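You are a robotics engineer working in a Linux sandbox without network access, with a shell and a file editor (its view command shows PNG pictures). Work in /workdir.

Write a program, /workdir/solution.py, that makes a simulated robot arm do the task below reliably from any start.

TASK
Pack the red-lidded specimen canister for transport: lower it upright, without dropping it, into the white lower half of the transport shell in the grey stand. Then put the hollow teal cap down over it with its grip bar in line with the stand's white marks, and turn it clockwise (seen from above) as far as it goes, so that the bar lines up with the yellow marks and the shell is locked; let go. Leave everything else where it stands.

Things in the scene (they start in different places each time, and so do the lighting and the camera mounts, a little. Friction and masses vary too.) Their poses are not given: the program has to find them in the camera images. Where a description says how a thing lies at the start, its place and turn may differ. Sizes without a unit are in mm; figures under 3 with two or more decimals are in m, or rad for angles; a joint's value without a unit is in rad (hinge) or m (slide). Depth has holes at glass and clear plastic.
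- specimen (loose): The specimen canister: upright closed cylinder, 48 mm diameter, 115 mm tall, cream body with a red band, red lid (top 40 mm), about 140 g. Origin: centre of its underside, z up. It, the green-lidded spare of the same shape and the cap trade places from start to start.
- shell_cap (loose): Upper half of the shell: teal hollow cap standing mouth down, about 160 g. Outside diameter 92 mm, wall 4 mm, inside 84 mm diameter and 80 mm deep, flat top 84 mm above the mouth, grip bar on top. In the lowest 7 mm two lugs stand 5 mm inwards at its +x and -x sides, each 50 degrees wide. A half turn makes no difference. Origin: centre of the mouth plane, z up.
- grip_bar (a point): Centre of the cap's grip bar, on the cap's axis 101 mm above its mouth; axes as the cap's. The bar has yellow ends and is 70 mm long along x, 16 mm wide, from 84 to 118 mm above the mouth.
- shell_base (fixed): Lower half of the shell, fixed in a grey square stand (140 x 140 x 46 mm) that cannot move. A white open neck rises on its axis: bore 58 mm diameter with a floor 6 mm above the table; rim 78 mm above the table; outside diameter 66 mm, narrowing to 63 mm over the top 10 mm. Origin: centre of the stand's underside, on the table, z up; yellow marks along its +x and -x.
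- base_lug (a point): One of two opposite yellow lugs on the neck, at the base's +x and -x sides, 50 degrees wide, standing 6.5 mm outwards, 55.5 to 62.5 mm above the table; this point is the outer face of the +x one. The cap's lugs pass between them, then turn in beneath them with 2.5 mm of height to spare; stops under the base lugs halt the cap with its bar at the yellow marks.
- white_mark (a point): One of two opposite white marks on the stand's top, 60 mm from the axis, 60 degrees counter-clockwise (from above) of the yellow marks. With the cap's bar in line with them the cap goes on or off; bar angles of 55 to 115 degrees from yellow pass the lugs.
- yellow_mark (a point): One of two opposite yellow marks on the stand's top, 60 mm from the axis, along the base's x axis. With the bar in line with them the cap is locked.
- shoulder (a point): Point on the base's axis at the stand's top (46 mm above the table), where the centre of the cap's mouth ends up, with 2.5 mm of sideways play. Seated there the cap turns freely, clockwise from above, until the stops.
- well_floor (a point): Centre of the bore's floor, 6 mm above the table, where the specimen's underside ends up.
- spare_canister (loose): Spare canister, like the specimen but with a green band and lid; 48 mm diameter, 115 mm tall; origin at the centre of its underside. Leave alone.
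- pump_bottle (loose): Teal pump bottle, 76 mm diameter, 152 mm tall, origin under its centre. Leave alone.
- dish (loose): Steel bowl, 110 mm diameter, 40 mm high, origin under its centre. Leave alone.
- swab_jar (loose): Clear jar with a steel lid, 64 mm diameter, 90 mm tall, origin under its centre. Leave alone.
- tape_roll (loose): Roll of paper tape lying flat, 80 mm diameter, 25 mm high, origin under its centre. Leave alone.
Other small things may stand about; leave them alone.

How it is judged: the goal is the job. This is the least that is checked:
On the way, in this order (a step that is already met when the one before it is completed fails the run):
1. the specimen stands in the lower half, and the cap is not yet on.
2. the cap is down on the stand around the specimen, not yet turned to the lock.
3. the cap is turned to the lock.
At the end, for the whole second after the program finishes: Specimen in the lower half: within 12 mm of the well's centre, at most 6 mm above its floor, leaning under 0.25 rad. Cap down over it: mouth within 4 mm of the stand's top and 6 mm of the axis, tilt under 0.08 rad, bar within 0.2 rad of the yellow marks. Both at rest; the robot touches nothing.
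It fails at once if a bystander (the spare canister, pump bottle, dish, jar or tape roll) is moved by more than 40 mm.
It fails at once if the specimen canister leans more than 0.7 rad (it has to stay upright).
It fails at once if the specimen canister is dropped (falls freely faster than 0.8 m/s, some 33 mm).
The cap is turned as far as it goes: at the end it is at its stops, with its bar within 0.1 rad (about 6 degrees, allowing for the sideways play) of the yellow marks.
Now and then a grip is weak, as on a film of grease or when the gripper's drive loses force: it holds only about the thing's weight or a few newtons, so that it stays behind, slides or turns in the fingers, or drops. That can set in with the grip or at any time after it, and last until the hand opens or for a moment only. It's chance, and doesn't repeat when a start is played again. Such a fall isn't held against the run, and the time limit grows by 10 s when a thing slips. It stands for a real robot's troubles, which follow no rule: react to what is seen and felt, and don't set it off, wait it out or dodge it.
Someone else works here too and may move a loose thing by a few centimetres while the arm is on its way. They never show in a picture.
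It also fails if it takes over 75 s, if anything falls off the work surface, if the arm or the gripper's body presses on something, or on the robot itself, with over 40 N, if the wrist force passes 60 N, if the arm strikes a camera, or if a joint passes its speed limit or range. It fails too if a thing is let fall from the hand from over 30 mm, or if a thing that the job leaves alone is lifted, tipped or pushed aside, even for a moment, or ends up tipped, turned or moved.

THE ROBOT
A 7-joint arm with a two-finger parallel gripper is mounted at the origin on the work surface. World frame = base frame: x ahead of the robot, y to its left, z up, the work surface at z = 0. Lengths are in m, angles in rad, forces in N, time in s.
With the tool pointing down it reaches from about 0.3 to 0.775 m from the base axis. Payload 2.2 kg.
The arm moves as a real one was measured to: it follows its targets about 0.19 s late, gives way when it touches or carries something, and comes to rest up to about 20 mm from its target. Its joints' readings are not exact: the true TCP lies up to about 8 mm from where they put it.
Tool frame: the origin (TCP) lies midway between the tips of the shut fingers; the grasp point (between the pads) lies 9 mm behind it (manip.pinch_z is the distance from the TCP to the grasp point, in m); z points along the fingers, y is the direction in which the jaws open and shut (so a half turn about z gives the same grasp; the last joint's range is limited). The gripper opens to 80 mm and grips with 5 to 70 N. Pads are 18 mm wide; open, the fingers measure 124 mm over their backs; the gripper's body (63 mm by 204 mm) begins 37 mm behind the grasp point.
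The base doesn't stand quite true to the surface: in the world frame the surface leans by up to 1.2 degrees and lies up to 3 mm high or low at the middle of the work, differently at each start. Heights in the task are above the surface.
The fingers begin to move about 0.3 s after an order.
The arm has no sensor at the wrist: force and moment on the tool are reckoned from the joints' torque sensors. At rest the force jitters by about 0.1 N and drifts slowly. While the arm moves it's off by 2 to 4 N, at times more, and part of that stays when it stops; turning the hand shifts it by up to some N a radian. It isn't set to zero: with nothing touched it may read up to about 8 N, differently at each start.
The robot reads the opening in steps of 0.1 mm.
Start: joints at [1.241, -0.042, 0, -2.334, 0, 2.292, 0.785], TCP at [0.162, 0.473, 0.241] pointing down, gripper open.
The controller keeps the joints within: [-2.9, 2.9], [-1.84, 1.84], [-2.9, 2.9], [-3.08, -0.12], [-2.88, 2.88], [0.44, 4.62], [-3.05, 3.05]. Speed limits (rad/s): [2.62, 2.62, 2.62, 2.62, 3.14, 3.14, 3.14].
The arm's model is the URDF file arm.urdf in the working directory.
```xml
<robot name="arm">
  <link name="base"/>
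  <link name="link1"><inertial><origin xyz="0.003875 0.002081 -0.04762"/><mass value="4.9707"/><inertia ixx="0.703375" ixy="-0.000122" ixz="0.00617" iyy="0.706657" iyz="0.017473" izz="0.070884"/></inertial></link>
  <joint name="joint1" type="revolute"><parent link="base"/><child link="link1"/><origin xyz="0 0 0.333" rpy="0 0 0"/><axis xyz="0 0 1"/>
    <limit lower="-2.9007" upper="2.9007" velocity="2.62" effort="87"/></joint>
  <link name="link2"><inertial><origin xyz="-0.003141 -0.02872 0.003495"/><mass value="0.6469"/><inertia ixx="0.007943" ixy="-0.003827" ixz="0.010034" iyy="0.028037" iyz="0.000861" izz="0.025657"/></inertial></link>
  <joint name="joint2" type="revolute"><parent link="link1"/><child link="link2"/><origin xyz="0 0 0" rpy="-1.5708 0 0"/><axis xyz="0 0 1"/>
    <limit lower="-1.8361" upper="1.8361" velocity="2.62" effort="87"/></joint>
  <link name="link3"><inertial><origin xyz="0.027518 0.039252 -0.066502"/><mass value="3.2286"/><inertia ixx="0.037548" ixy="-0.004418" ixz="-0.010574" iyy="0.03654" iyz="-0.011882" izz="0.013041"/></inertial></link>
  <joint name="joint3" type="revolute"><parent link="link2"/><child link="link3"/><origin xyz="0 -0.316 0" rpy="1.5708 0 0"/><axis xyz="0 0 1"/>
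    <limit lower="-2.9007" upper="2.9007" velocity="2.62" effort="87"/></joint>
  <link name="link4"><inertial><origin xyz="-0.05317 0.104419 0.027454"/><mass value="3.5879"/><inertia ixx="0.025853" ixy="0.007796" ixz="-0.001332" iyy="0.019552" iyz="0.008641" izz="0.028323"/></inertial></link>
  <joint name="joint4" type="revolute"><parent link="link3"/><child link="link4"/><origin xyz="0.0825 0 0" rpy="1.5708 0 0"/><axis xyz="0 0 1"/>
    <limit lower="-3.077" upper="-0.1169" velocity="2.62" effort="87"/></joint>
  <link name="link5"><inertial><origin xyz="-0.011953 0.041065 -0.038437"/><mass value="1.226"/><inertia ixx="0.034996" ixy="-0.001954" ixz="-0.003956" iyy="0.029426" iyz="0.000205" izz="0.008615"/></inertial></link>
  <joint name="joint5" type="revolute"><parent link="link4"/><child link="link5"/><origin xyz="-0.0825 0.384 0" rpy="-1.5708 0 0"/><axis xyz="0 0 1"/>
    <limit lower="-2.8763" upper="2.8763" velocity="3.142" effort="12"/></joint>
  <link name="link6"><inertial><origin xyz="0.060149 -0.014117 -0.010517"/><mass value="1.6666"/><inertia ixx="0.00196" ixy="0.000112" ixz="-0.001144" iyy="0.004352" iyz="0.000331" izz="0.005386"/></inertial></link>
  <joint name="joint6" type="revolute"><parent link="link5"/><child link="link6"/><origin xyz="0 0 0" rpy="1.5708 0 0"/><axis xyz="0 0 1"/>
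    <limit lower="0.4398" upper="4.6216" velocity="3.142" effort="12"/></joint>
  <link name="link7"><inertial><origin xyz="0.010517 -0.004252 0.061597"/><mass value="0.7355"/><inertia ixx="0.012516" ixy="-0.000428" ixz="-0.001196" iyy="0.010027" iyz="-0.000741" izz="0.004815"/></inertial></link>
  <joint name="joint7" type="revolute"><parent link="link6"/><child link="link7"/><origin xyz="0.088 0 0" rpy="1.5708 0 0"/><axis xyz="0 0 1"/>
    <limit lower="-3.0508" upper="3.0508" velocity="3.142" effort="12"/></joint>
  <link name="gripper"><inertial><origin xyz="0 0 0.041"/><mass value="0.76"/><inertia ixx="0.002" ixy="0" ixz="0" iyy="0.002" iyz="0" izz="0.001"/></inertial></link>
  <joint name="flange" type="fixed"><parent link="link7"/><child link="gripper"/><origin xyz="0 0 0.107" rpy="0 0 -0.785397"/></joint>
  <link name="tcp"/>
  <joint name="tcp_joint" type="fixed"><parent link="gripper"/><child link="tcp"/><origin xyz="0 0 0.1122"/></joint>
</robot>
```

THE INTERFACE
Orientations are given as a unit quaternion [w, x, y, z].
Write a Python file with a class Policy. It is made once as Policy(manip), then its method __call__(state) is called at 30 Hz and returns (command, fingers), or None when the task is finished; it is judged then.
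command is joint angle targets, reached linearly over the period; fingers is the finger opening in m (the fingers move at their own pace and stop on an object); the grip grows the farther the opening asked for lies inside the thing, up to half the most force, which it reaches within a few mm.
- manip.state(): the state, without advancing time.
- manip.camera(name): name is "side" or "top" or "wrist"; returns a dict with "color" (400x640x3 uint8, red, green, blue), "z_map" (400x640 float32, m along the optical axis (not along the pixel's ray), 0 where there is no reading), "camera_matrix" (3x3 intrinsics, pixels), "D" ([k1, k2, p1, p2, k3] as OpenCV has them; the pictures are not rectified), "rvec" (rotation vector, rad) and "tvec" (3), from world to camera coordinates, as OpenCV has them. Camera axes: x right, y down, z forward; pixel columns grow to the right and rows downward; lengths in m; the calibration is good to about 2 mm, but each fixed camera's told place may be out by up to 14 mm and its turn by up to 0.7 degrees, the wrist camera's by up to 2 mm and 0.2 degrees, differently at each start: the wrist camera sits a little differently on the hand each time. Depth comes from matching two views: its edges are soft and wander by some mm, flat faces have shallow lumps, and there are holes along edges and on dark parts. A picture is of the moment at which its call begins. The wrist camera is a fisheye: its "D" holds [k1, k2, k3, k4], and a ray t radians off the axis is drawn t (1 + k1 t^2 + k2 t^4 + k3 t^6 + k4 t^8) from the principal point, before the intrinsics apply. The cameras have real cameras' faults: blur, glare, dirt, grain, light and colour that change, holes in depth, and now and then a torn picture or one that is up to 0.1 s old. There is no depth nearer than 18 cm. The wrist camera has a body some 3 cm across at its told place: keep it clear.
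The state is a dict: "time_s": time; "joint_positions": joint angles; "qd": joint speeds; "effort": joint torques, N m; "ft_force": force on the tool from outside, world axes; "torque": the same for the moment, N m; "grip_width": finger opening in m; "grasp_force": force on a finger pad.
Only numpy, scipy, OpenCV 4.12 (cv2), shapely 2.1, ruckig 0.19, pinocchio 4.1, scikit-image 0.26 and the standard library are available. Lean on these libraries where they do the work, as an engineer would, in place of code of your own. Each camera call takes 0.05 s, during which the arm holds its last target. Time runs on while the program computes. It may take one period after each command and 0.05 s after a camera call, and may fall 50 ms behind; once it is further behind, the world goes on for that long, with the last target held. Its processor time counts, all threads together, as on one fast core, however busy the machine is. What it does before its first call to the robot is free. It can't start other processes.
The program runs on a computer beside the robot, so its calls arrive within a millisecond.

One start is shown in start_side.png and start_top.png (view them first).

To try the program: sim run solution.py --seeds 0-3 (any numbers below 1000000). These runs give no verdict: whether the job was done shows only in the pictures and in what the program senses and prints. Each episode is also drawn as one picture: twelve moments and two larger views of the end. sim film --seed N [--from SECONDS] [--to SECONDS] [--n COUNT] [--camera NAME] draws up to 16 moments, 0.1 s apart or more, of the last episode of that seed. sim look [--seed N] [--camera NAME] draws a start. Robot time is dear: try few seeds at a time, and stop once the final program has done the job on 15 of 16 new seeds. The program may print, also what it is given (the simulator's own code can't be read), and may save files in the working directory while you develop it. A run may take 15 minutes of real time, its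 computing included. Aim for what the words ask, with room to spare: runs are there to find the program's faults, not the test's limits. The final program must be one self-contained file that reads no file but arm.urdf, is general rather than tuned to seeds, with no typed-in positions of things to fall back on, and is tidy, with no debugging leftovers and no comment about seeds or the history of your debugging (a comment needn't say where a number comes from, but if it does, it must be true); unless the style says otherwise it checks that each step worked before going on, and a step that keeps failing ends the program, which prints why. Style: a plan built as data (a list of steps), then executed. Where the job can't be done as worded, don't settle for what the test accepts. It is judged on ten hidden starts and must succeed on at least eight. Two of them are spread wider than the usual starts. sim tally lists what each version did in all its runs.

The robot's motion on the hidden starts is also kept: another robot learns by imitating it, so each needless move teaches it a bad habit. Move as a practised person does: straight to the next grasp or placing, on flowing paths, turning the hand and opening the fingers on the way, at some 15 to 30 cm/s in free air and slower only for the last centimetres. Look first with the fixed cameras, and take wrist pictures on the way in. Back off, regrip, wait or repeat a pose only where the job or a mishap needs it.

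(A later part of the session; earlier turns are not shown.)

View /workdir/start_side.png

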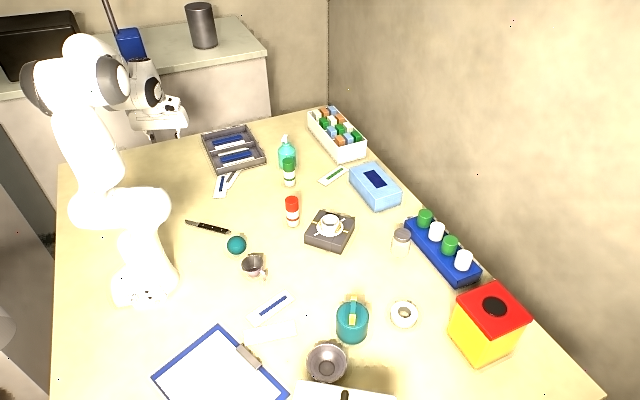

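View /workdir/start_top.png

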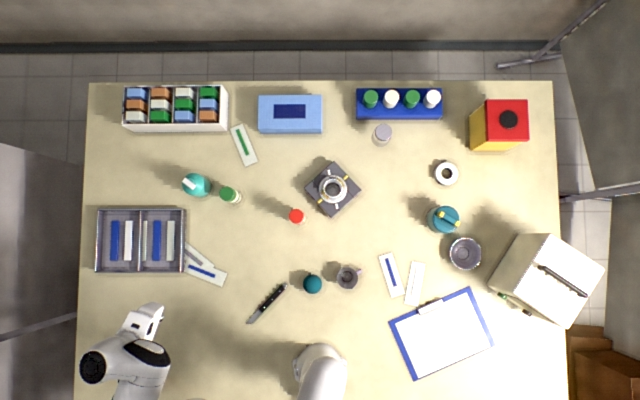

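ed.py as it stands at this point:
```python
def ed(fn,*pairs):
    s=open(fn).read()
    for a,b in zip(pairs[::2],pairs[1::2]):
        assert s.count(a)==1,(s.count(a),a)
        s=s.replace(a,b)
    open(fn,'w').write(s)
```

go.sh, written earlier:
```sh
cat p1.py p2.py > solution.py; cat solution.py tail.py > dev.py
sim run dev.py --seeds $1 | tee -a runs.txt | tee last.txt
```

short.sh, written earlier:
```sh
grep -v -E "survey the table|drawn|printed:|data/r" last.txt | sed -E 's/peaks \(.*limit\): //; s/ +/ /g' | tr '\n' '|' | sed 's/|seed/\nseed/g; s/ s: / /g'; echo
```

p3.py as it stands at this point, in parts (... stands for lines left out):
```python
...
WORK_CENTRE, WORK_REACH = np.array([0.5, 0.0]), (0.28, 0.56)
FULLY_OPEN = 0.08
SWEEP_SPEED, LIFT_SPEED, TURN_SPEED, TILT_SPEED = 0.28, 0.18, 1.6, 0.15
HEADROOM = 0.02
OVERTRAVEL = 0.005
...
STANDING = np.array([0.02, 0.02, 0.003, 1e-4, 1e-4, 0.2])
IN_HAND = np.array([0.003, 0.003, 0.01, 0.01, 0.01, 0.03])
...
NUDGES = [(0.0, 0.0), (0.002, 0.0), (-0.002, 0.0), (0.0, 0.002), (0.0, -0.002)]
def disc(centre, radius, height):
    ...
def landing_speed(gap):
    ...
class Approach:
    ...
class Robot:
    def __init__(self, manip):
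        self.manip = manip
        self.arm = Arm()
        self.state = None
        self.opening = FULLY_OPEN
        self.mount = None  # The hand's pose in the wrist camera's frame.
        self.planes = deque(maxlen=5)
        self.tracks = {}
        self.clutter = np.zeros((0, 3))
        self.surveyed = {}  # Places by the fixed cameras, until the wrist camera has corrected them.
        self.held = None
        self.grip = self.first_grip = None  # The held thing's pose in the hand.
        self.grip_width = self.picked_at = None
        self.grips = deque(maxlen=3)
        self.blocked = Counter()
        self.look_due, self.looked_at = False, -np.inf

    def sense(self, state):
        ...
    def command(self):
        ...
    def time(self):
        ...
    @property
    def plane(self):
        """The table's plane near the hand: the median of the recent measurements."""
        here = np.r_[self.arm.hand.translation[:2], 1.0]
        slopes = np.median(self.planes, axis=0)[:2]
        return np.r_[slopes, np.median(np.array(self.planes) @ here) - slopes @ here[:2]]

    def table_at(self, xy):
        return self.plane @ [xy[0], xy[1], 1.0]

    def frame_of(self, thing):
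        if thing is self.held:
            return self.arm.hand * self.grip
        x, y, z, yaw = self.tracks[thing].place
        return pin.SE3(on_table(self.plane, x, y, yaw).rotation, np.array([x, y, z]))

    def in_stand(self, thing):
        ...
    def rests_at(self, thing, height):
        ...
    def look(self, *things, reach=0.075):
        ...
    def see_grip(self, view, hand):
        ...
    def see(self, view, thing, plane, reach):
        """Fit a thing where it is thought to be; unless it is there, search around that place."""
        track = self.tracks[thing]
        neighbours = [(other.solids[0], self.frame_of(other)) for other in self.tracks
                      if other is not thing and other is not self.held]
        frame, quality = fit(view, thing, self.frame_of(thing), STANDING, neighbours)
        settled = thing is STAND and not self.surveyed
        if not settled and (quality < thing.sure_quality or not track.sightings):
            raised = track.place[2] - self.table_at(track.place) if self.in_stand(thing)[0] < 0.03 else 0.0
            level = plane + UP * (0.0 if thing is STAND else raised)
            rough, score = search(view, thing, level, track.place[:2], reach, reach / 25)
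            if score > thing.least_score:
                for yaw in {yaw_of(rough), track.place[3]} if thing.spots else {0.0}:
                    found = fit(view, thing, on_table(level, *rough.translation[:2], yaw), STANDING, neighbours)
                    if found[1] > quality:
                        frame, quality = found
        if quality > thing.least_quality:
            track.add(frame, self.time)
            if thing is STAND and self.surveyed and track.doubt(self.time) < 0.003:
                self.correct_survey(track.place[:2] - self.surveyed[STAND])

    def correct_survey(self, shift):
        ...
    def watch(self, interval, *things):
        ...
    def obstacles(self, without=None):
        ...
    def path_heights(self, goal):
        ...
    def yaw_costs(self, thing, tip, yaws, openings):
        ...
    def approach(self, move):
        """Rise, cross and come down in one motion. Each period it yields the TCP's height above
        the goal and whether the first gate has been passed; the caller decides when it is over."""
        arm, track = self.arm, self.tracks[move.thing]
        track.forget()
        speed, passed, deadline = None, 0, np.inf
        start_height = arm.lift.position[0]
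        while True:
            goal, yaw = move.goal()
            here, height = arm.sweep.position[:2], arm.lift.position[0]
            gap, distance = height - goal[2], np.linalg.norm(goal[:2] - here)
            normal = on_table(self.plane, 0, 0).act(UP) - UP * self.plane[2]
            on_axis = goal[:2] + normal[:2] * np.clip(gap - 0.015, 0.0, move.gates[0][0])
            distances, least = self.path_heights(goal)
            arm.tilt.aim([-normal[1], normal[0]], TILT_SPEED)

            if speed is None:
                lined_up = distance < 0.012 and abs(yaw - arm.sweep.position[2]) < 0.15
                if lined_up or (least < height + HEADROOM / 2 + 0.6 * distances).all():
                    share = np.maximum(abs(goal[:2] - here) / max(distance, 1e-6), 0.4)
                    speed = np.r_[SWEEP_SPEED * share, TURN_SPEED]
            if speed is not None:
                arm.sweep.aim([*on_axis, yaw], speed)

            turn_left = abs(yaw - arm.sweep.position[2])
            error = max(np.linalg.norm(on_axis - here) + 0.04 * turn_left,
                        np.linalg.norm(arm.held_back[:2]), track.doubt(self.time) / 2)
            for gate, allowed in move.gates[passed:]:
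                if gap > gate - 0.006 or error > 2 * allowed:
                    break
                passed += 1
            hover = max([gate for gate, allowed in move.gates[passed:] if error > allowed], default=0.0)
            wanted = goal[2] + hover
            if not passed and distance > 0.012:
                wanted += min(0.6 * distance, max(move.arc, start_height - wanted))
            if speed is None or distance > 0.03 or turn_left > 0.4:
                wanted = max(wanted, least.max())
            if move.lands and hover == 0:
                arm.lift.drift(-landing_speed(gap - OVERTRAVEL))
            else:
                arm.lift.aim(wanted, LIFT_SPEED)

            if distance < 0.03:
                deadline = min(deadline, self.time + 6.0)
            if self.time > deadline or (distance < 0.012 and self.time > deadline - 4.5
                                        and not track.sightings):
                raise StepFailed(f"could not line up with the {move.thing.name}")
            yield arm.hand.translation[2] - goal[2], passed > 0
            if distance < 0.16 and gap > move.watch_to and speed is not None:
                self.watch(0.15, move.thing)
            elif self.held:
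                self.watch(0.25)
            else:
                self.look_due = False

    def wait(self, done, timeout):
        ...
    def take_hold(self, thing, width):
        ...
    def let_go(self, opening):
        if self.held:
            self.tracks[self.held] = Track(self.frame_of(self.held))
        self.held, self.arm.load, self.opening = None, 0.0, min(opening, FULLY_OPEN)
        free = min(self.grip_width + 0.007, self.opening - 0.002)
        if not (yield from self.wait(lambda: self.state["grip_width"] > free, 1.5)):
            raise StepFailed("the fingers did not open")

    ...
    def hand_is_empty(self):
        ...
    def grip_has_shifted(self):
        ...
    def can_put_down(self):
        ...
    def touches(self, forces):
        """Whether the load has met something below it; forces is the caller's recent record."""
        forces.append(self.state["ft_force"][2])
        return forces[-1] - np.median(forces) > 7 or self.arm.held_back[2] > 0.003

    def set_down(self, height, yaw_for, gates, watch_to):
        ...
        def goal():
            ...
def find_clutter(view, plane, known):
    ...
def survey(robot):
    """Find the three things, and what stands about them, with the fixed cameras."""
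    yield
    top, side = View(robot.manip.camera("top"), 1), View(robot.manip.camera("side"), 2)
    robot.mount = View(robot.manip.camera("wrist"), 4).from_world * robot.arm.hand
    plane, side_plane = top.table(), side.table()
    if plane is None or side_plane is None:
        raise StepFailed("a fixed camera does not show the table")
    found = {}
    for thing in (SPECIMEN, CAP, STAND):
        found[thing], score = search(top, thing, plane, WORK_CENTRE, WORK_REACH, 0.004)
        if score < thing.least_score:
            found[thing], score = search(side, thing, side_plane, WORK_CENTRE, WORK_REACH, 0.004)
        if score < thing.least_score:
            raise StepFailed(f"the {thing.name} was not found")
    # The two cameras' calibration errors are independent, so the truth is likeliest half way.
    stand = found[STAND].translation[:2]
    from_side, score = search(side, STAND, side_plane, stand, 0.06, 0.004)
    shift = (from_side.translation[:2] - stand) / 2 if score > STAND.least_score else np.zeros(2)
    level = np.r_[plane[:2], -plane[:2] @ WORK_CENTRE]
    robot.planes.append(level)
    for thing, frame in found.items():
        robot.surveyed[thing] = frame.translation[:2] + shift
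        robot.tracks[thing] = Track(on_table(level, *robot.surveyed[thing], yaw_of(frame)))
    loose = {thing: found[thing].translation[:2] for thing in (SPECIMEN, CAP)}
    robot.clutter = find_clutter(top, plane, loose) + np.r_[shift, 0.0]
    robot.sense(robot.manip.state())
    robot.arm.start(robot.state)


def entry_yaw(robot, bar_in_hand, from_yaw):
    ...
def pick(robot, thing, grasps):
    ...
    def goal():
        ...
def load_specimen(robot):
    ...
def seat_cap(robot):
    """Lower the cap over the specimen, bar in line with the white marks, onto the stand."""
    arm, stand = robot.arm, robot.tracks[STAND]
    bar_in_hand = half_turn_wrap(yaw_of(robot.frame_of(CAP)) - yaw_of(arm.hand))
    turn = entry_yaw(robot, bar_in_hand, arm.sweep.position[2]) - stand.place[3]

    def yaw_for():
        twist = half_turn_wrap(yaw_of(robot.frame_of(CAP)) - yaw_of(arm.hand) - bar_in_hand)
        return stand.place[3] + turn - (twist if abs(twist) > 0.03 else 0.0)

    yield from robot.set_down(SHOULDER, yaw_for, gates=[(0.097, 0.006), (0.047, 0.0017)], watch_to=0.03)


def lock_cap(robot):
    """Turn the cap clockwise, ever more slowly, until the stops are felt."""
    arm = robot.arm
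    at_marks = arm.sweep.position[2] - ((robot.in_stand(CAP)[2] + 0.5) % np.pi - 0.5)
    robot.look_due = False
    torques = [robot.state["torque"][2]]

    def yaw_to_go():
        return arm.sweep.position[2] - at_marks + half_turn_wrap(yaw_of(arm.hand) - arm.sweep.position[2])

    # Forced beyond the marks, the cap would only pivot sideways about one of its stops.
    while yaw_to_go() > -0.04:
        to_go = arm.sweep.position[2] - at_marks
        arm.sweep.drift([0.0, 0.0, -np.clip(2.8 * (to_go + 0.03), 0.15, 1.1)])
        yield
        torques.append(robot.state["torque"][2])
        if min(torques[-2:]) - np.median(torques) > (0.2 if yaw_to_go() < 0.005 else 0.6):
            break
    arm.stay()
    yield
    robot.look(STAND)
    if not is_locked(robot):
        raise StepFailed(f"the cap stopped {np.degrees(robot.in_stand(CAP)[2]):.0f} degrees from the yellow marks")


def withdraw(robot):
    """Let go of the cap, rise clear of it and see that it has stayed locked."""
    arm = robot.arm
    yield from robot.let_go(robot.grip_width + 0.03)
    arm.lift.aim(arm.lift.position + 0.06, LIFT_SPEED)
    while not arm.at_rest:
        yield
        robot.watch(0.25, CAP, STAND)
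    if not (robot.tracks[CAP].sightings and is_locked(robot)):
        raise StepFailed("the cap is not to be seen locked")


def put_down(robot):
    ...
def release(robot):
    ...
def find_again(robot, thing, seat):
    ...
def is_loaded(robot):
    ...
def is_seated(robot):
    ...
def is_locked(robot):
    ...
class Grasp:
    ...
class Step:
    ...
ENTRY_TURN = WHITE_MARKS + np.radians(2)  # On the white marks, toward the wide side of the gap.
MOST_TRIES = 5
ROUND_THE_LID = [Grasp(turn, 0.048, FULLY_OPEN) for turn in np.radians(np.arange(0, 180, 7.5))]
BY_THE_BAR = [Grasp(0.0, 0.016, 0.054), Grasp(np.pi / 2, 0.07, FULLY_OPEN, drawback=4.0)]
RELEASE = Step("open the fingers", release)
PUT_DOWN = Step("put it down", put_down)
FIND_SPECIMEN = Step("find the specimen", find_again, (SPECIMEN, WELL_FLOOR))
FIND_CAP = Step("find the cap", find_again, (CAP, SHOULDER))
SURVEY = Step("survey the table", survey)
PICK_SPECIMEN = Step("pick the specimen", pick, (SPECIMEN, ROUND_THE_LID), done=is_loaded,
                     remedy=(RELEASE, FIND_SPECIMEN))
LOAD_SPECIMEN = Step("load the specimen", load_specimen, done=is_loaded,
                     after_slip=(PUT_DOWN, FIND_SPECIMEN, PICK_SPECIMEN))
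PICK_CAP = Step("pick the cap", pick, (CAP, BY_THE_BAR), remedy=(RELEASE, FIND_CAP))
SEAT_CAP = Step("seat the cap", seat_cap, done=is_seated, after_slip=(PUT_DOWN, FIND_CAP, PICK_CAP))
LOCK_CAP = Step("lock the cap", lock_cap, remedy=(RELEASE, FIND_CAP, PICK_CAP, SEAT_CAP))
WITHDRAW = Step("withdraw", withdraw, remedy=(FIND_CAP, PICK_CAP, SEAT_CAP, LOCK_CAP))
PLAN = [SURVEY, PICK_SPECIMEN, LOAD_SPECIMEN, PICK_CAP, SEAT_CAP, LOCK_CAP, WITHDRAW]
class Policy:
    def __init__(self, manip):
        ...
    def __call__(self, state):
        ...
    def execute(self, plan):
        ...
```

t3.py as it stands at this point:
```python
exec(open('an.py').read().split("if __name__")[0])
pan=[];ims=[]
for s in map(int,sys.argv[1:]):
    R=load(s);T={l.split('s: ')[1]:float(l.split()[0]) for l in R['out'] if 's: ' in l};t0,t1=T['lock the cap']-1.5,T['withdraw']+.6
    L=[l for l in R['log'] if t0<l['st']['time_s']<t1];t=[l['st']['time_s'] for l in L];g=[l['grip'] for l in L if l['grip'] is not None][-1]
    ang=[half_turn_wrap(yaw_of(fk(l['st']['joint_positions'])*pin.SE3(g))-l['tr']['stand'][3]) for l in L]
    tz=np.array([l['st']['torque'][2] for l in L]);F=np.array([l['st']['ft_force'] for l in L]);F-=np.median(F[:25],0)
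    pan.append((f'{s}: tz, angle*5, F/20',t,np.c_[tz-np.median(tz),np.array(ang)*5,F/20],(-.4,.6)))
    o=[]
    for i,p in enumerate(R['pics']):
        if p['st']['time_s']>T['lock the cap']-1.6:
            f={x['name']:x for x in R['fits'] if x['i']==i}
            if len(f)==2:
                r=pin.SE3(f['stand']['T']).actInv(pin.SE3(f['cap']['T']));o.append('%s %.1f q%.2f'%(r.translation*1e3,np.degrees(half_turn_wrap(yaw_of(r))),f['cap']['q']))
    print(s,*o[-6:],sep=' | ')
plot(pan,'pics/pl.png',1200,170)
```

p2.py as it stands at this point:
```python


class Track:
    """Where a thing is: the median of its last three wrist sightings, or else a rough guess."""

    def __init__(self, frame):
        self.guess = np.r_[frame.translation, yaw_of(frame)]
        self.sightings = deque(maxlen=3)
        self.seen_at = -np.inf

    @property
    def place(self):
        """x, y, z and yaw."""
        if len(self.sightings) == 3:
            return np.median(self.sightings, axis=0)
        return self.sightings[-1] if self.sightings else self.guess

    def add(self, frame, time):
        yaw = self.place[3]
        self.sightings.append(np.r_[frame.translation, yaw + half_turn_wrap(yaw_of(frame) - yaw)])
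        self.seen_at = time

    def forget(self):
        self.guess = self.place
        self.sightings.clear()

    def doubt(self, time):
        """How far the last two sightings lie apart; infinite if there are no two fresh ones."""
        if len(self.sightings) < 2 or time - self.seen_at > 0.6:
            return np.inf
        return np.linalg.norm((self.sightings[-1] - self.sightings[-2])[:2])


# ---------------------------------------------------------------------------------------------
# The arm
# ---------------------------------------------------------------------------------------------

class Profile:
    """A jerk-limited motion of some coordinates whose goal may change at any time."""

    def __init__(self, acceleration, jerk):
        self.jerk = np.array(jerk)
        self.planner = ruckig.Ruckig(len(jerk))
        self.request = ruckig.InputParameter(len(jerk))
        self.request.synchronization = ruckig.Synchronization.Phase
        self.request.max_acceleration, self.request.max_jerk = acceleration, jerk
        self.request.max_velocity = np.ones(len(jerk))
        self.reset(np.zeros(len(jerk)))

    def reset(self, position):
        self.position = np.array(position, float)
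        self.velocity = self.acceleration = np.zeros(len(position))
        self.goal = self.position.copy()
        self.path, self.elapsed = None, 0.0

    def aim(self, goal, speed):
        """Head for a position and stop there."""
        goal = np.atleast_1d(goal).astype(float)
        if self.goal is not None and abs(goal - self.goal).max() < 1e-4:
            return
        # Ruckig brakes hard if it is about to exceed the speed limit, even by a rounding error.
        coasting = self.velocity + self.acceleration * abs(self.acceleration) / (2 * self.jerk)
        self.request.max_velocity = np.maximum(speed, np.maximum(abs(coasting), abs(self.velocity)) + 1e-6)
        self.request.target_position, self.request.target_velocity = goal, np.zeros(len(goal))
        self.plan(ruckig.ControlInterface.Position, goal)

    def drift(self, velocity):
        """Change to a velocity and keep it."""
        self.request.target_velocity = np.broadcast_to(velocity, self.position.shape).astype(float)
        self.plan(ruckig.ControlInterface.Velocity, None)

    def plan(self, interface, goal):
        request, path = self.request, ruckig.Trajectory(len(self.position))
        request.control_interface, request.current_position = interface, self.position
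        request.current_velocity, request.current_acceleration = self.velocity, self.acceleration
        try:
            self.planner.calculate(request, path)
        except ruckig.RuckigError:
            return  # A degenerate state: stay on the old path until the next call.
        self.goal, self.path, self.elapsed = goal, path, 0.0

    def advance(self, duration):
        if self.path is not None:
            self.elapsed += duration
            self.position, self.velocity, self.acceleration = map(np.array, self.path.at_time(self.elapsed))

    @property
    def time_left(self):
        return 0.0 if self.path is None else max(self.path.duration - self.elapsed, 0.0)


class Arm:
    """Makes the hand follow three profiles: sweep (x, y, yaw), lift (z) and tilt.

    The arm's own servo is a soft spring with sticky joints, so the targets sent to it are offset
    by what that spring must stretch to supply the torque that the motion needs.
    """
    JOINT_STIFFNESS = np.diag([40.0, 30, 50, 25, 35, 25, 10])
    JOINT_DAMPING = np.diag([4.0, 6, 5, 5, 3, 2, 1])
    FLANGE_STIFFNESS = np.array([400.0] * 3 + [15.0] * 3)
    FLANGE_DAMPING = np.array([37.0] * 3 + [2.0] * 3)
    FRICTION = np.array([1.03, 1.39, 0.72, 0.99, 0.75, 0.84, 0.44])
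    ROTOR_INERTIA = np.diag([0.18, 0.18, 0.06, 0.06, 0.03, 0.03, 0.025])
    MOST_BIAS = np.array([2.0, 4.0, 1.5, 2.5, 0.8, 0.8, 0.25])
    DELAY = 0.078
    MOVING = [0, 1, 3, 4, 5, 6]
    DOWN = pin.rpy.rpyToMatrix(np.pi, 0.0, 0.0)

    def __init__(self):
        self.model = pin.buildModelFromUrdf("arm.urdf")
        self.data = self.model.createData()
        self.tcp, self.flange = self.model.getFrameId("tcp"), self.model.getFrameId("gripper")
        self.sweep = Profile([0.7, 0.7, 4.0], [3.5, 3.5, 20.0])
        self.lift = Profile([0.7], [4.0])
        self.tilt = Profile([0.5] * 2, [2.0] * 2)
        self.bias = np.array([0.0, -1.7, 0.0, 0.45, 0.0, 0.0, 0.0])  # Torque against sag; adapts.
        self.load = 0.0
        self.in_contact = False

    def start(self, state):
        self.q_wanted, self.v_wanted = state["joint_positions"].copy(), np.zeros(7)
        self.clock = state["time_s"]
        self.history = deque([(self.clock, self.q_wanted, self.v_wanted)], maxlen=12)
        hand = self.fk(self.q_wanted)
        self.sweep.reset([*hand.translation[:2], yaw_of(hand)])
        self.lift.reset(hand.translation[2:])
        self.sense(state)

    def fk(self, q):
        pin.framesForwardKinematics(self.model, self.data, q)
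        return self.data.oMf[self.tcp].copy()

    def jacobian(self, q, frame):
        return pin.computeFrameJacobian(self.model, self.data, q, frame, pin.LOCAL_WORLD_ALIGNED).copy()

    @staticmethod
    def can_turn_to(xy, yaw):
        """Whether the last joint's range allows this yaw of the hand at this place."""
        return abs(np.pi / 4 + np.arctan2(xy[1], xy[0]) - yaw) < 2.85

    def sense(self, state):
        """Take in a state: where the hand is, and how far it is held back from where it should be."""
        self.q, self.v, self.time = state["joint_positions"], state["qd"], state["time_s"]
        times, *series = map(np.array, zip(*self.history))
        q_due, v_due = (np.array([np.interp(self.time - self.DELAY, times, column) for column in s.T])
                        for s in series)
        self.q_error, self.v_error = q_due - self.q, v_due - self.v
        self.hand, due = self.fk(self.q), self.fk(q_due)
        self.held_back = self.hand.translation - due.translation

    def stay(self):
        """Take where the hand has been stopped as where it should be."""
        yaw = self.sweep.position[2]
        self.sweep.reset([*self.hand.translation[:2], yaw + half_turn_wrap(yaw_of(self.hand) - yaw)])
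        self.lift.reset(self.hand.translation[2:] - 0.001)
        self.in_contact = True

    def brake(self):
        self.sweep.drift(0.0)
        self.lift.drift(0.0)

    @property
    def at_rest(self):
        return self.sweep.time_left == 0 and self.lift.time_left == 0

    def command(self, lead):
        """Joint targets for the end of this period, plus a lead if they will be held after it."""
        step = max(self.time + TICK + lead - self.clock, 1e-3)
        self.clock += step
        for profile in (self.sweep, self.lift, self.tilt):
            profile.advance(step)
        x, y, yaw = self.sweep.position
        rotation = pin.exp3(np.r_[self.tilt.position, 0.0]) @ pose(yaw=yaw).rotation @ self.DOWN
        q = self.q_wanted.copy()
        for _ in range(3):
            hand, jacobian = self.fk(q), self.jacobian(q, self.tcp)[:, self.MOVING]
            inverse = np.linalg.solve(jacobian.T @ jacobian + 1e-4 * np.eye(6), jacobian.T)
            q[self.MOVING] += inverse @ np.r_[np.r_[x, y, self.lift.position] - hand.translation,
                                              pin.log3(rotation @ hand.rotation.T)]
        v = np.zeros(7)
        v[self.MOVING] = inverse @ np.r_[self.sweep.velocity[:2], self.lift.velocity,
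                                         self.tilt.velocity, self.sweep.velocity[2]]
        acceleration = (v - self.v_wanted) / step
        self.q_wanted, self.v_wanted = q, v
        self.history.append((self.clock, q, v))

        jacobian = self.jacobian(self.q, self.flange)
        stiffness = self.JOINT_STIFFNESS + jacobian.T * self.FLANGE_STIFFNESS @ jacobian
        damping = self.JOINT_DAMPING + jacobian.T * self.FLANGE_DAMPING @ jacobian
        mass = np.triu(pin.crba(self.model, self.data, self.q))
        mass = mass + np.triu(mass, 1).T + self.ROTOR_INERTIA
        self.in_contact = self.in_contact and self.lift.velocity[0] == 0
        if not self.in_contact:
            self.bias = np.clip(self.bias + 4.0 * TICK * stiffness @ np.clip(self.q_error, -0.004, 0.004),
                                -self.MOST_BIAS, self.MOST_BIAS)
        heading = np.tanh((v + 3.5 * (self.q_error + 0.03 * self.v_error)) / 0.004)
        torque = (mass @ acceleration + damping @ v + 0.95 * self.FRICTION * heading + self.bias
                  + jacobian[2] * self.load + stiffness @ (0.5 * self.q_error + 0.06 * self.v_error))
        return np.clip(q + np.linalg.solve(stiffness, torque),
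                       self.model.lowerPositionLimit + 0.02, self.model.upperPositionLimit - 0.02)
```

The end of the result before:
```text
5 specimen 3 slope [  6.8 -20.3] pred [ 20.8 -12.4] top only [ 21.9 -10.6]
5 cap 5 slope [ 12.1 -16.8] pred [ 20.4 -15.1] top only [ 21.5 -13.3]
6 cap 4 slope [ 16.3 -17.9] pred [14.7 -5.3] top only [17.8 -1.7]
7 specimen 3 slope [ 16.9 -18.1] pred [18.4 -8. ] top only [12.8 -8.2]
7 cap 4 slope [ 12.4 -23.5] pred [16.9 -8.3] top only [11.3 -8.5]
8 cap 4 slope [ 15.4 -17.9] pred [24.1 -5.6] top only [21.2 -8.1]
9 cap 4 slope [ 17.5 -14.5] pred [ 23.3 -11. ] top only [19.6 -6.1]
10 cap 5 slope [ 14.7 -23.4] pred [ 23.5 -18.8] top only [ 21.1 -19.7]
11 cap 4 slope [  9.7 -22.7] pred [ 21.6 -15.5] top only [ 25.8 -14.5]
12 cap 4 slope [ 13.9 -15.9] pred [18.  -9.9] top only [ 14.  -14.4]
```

```bash
cd /workdir; python3 - <<'E'
from ed import ed
s=open('p3.py').read()
a=s.index("def lock_cap(");b=s.index("def withdraw(")
s=s[:a]+'''def lock_cap(robot):
    """Turn the cap clockwise, ever more slowly and keeping it centred, until the stops hold it."""
    arm = robot.arm
    at_marks = arm.sweep.position[2] - ((robot.in_stand(CAP)[2] + 0.5) % np.pi - 0.5)
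    while True:
        to_go = arm.sweep.position[2] - at_marks
        stopped = -arm.q_error[6] < -(0.012 if to_go < 0.02 else 0.06)
        # Forced far beyond the marks, the cap would only pivot sideways about one of its stops.
        if stopped or to_go < -0.05:
            break
        centre = robot.frame_of(STAND).act(UP * SHOULDER)
        wanted = centre + arm.hand.translation - robot.frame_of(CAP).translation
        centring = np.clip(3 * (wanted[:2] - arm.sweep.position[:2]), -0.005, 0.005)
        arm.sweep.drift([*centring, -np.clip(2.8 * (to_go + 0.03), 0.14, 1.1)])
        yield
        if to_go > 0.12 or robot.look_due:
            robot.watch(0.25, STAND)
    arm.stay()
    yield
    robot.look(STAND)
    if not is_locked(robot):
        turn = np.degrees(robot.in_stand(CAP)[2])
        raise StepFailed(f"the cap stopped {turn:.0f} degrees from the yellow marks")


'''.replace("-arm.q_error[6] < -(","arm.q_error[6] > (")+s[b:]
open('p3.py','w').write(s)
ed('p3.py',
'''        x, y, z, yaw = self.tracks[thing].place
        return pin.SE3(on_table(self.plane, x, y, yaw).rotation, np.array([x, y, z]))
''','''        x, y, z, yaw = self.tracks[thing].place
        return pin.SE3(on_table(self.plane, x, y, yaw).rotation, np.array([x, y, z]) + self.parallax)
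''',
'''    def table_at(self, xy):''','''    @property
    def parallax(self):
        """The hand tilts a little more than its joints tell, which shows as a false slope of the
        table and makes things seem to shift as the hand rises. This is that shift."""
        false_slope = self.plane[:2] - self.true_slope
        return np.r_[false_slope * (self.arm.hand.translation[2] - 0.15), 0.0]

    def table_at(self, xy):''',
"        self.planes = deque(maxlen=5)\n","        self.planes = deque(maxlen=5)\n        self.true_slope = None\n",
"            track.add(frame, self.time)\n","            track.add(pose(*-self.parallax) * frame, self.time)\n",
"Track(self.frame_of(self.held))","Track(pose(*-self.parallax) * self.frame_of(self.held))",
"    level = np.r_[plane[:2], -plane[:2] @ WORK_CENTRE]\n","    robot.true_slope = (plane[:2] + side_plane[:2]) / 2\n    level = np.r_[robot.true_slope, -robot.true_slope @ WORK_CENTRE]\n",
"(0.047, 0.0017)], watch_to=0.03)","(0.047, 0.0017)], watch_to=0.02)",
"            normal = on_table(self.plane, 0, 0).act(UP) - UP * self.plane[2]\n            on_axis = goal[:2] + normal[:2] * np.clip(gap - 0.015, 0.0, move.gates[0][0])\n",
"            slope = self.plane[:2]\n            on_axis = goal[:2] - slope * np.clip(gap, 0.0, move.gates[0][0] + move.arc)\n",
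"arm.tilt.aim([-normal[1], normal[0]], TILT_SPEED)","arm.tilt.aim([slope[1], -slope[0]], TILT_SPEED)")
ed('t3.py',"tz-np.median(tz)","np.array([l['thb'] for l in L])*-20")
E
sh go.sh 5,8,10,12 >/dev/null; sh short.sh; python3 t3.py 5 8 10 12
```

View /workdir/pics/pl.png

```text
seed 5: ran (19.92 s, 0.75 s of it while the program computed)| {'wrist_N': 5.11, 'joint_speed': 0.67}| 0.3 pick the specimen| 3.5 load the specimen| 7.7 pick the cap| 11.3 seat the cap| 14.7 lock the cap| 16.6 withdraw| 17.9 locked, 0.4 mm off the axis, bar 0.2 degrees from the yellow marks
seed 8: ran (18.95 s, 0.62 s of it while the program computed)| {'wrist_N': 6.89, 'joint_speed': 0.52}; upsets: ['specimen was moved 16 mm at 2.2 s']| 0.3 pick the specimen| 4.5 load the specimen| 7.9 pick the cap| 10.7 seat the cap| 13.9 lock the cap| 15.9 withdraw| 17.1 locked, 3.0 mm off the axis, bar -2.1 degrees from the yellow marks
seed 10: ran (18.38 s, 0.48 s of it while the program computed)| {'wrist_N': 5.82, 'joint_speed': 0.53}| 0.3 pick the specimen| 3.6 load the specimen| 7.1 pick the cap| 9.7 seat the cap| 13.4 lock the cap| 15.4 withdraw| 16.7 locked, 0.8 mm off the axis, bar 0.1 degrees from the yellow marks
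seed 12: ran (18.89 s, 0.51 s of it while the program computed)| {'wrist_N': 5.92, 'joint_speed': 0.43}| 0.3 pick the specimen| 3.4 load the specimen| 7.0 pick the cap| 10.3 seat the cap| 13.9 lock the cap| 15.9 withdraw| 17.2 locked, 0.3 mm off the axis, bar 0.0 degrees from the yellow marks|4 run|
5 | [-0.8  0.2 44.9] 20.6 q0.75 | [-0.9  0.2 45.2] -1.0 q0.78 | [-0.6  0.2 45.7] 0.2 q0.77 | [-0.2  0.1 44.5] 0.3 q0.77 | [-0.2 -0.  43.9] 0.1 q0.83 | [-0.5  0.  45.6] -0.1 q0.89
8 | [ 1.7 -2.7 47.1] 36.1 q0.62 | [ 1.4 -3.2 46.7] 20.4 q0.64 | [ 2.1 -2.7 46.5] -2.9 q0.79 | [ 1.9 -2.6 46.7] -2.3 q0.75 | [ 1.6 -2.6 45.4] -2.1 q0.62 | [ 1.3 -2.3 44.1] -2.0 q0.82
10 | [-2.1  2.1 46.5] 20.8 q0.78 | [-1.4  0.9 46.4] -1.0 q0.90 | [-1.4  0.8 46.8] 0.5 q0.87 | [-1.   0.5 45.7] 0.1 q0.81 | [-0.9  0.3 44.8] 0.1 q0.92 | [-0.7  0.3 45.7] 0.0 q0.92
12 | [-0.4 -0.1 45.5] 36.3 q0.65 | [-0.5  0.1 45.2] 20.5 q0.68 | [-0.3 -0.  45.4] -1.1 q0.76 | [ 0.1 -0.3 45.5] 0.0 q0.65 | [ 0.2 -0.2 44.7] 0.1 q0.65 | [ 0.4 -0.5 44. ] 0.0 q0.82
```

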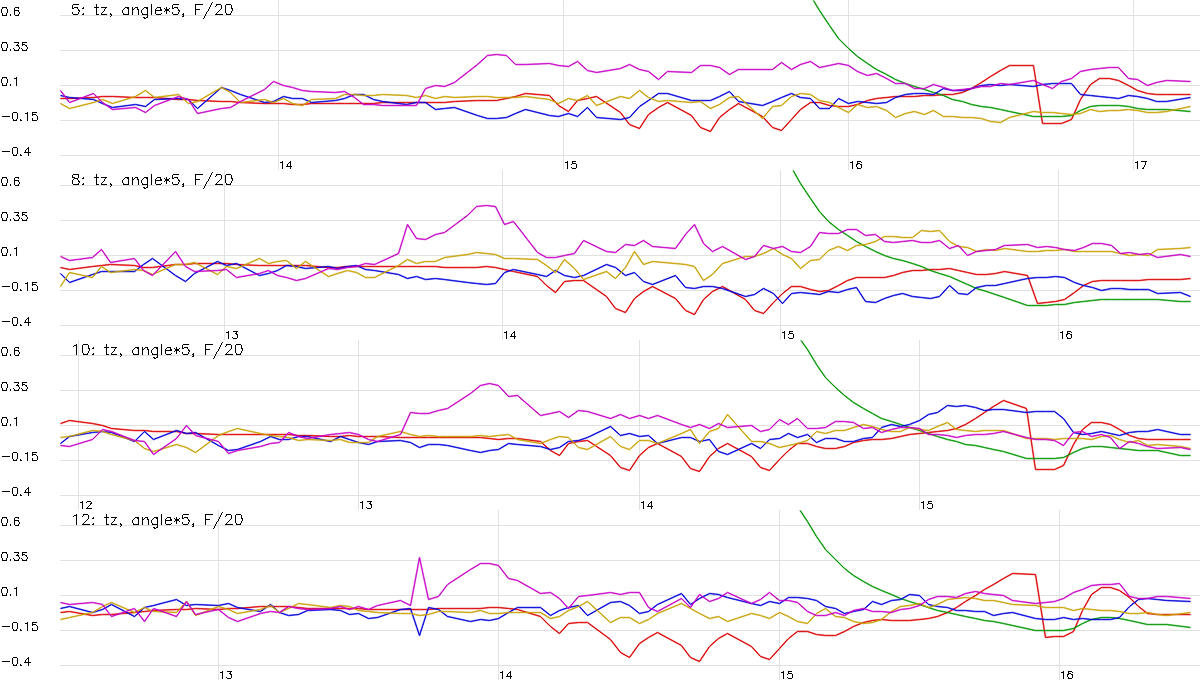

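```bash
cd /workdir; python3 - <<'E'
from ed import ed
ed('p2.py',
"""        self.in_contact = self.in_contact and self.lift.velocity[0] == 0
        if not self.in_contact:
            self.bias = np.clip(self.bias + 4.0 * TICK * stiffness @ np.clip(self.q_error, -0.004, 0.004),
                                -self.MOST_BIAS, self.MOST_BIAS)
""","""        self.bias = np.clip(self.bias + 4.0 * TICK * stiffness @ np.clip(self.q_error, -0.004, 0.004),
                            -self.MOST_BIAS, self.MOST_BIAS)
        self.past_bias.append(self.bias)
""",
"        self.load = 0.0\n        self.in_contact = False","        self.past_bias = deque([self.bias], maxlen=9)\n        self.load = 0.0",
"        self.lift.reset(self.hand.translation[2:] - 0.001)\n        self.in_contact = True\n","        self.lift.reset(self.hand.translation[2:] + rise)\n        self.bias = self.past_bias[0]\n",
'''    def stay(self):
        """Take where the hand has been stopped as where it should be."""''','''    def stay(self, rise=0.0):
        """Stop pushing: take where the hand has been stopped as where it should be."""''')
ed('p3.py',"""        return forces[-1] - np.median(forces) > 7 or self.arm.held_back[2] > 0.003""",
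"""        creeping = self.arm.lift.velocity[0] > -0.025
        return forces[-1] - np.median(forces) > 7 or self.arm.held_back[2] > (0.002 if creeping else 0.0035)""",
"        arm.stay()\n        if not touching:","        arm.stay(rise=0.0004)  # A cap that is pressed down would wander sideways as it turns.\n        if not touching:")
E
sh go.sh 8,13-19 >/dev/null; sh short.sh; python3 t3.py 8 13 14 15 16 17 18 19
```

View /workdir/pics/pl.png

```text
seed 8: ran (18.9 s, 0.57 s of it while the program computed)| {'wrist_N': 5.2, 'joint_speed': 0.52}; upsets: ['specimen was moved 16 mm at 2.2 s']| 0.3 pick the specimen| 4.5 load the specimen| 8.1 pick the cap| 10.7 seat the cap| 13.8 lock the cap| 15.8 withdraw| 17.1 locked, 0.7 mm off the axis, bar 0.6 degrees from the yellow marks
seed 13: ran (18.77 s, 0.67 s of it while the program computed)| {'wrist_N': 4.39, 'joint_speed': 0.41}; upsets: ['specimen was moved 32 mm at 1.5 s']| 0.3 pick the specimen| 3.4 load the specimen| 6.9 pick the cap| 10.3 seat the cap| 13.8 lock the cap| 15.7 withdraw| 17.0 locked, 0.5 mm off the axis, bar 0.1 degrees from the yellow marks
seed 14: ran (19.04 s, 0.62 s of it while the program computed)| {'wrist_N': 4.98, 'joint_speed': 0.41}| 0.3 pick the specimen| 3.6 load the specimen| 7.2 pick the cap| 10.5 seat the cap| 14.1 lock the cap| 16.0 withdraw| 17.3 locked, 0.6 mm off the axis, bar 0.1 degrees from the yellow marks
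seed 15: ran (19.37 s, 0.62 s of it while the program computed)| {'wrist_N': 4.81, 'joint_speed': 0.57}| 0.3 pick the specimen| 4.1 load the specimen| 8.4 pick the cap| 11.3 seat the cap| 14.4 lock the cap| 16.3 withdraw| 17.6 locked, 0.8 mm off the axis, bar 0.6 degrees from the yellow marks
seed 16: ran (19.83 s, 0.6 s of it while the program computed)| {'wrist_N': 3.13, 'joint_speed': 0.4}; upsets: ['specimen was moved 20 mm at 2.0 s']| 0.3 pick the specimen| 3.8 load the specimen| 7.2 pick the cap| 10.8 seat the cap| 14.8 lock the cap| 16.8 withdraw| 18.0 locked, 1.0 mm off the axis, bar 0.8 degrees from the yellow marks
seed 17: ran (21.02 s, 0.62 s of it while the program computed)| {'wrist_N': 5.46, 'joint_speed': 0.41}| 0.3 pick the specimen| 5.1 load the specimen| 9.0 pick the cap| 12.4 seat the cap| 16.0 lock the cap| 17.9 withdraw| 19.2 locked, 1.3 mm off the axis, bar 0.3 degrees from the yellow marks
seed 18: ran (20.77 s, 0.69 s of it while the program computed)| {'wrist_N': 5.66, 'joint_speed': 0.69}; upsets: ['specimen was moved 35 mm at 3.5 s']| 0.3 pick the specimen| 5.5 load the specimen| 9.6 pick the cap| 12.2 seat the cap| 15.6 lock the cap| 17.6 withdraw| 18.9 locked, 0.9 mm off the axis, bar 0.4 degrees from the yellow marks
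seed 19: ran (17.89 s, 0.68 s of it while the program computed)| {'wrist_N': 4.78, 'joint_speed': 0.49}| 0.3 pick the specimen| 2.8 load the specimen| 6.6 pick the cap| 9.5 seat the cap| 12.8 lock the cap| 14.7 withdraw| 16.0 locked, 1.0 mm off the axis, bar 0.4 degrees from the yellow marks|8 run|
8 | [ 0.9 -2.3 46.9] 15.0 q0.73 | [ 1.1 -0.6 46.4] -1.1 q0.80 | [ 1.3 -0.2 46.6] 0.7 q0.83 | [ 0.9  0.1 45.4] 0.5 q0.67 | [ 0.7  0.3 44. ] 0.8 q0.81 | [ 0.7  0.3 45.4] 0.4 q0.85
13 | [-1.   0.6 45.1] 11.6 q0.73 | [-1.   0.4 45.5] -0.9 q0.82 | [-0.6  0.2 45.6] 0.1 q0.78 | [-0.4  0.1 44.6] 0.2 q0.78 | [-0.1 -0.1 43.7] 0.1 q0.82 | [-0.6  0.1 45.8] -0.0 q0.89
14 | [-0.1 -1.1 45.8] 20.9 q0.59 | [ 0.8 -0.1 45.7] -0.8 q0.65 | [ 0.6 -0.3 45.4] 0.2 q0.64 | [ 0.3 -0.2 44.1] 0.4 q0.63 | [ 0.2  0.  43.3] 0.1 q0.77 | [ 0.6 -0.1 45. ] -0.0 q0.76
15 | [-0.5  1.6 46.4] 15.3 q0.67 | [-0.  -0.7 47.6] -1.5 q0.70 | [-0.2 -0.4 47. ] 0.5 q0.73 | [ 0.4 -0.6 45.7] 0.5 q0.59 | [ 0.7 -0.7 44.7] 0.8 q0.70 | [ 0.4 -0.6 46. ] 0.7 q0.78
16 | [-1.5  1.5 46.9] 36.6 q0.55 | [-1.9  2.4 46.8] 21.0 q0.56 | [-1.6  0.9 47. ] -1.0 q0.76 | [-1.5  0.6 46.9] 0.8 q0.77 | [-0.9  0.3 45.3] 0.8 q0.69 | [-0.6  0.  44.1] 0.9 q0.85
17 | [-0.4  0.4 46. ] 16.9 q0.81 | [ 0.5 -0.5 46.1] -0.8 q0.84 | [ 0.7 -0.4 46.5] 0.4 q0.85 | [ 1.  -0.4 45.3] 0.5 q0.80 | [ 1.4 -0.8 44. ] 0.3 q0.86 | [ 1.1 -0.8 45.8] 0.1 q0.90
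18 | [ 1.3 -1.7 45.4] 20.4 q0.61 | [ 1.6 -0.7 45.7] -1.2 q0.53 | [ 0.8 -0.7 46. ] 0.1 q0.58 | [ 0.6 -0.6 44.7] 0.4 q0.56 | [ 0.4 -0.7 44.4] 0.4 q0.73 | [ 0.9 -0.8 45.9] 0.3 q0.75
19 | [-0.2  1.  44.5] 15.0 q0.75 | [-0.  -0.1 45.4] -1.3 q0.80 | [ 0.5 -0.2 45.4] 0.2 q0.75 | [ 0.7 -0.2 44.6] 0.4 q0.77 | [ 1.  -0.4 43.3] 0.4 q0.83 | [ 0.5 -0.3 45.2] 0.1 q0.89
```

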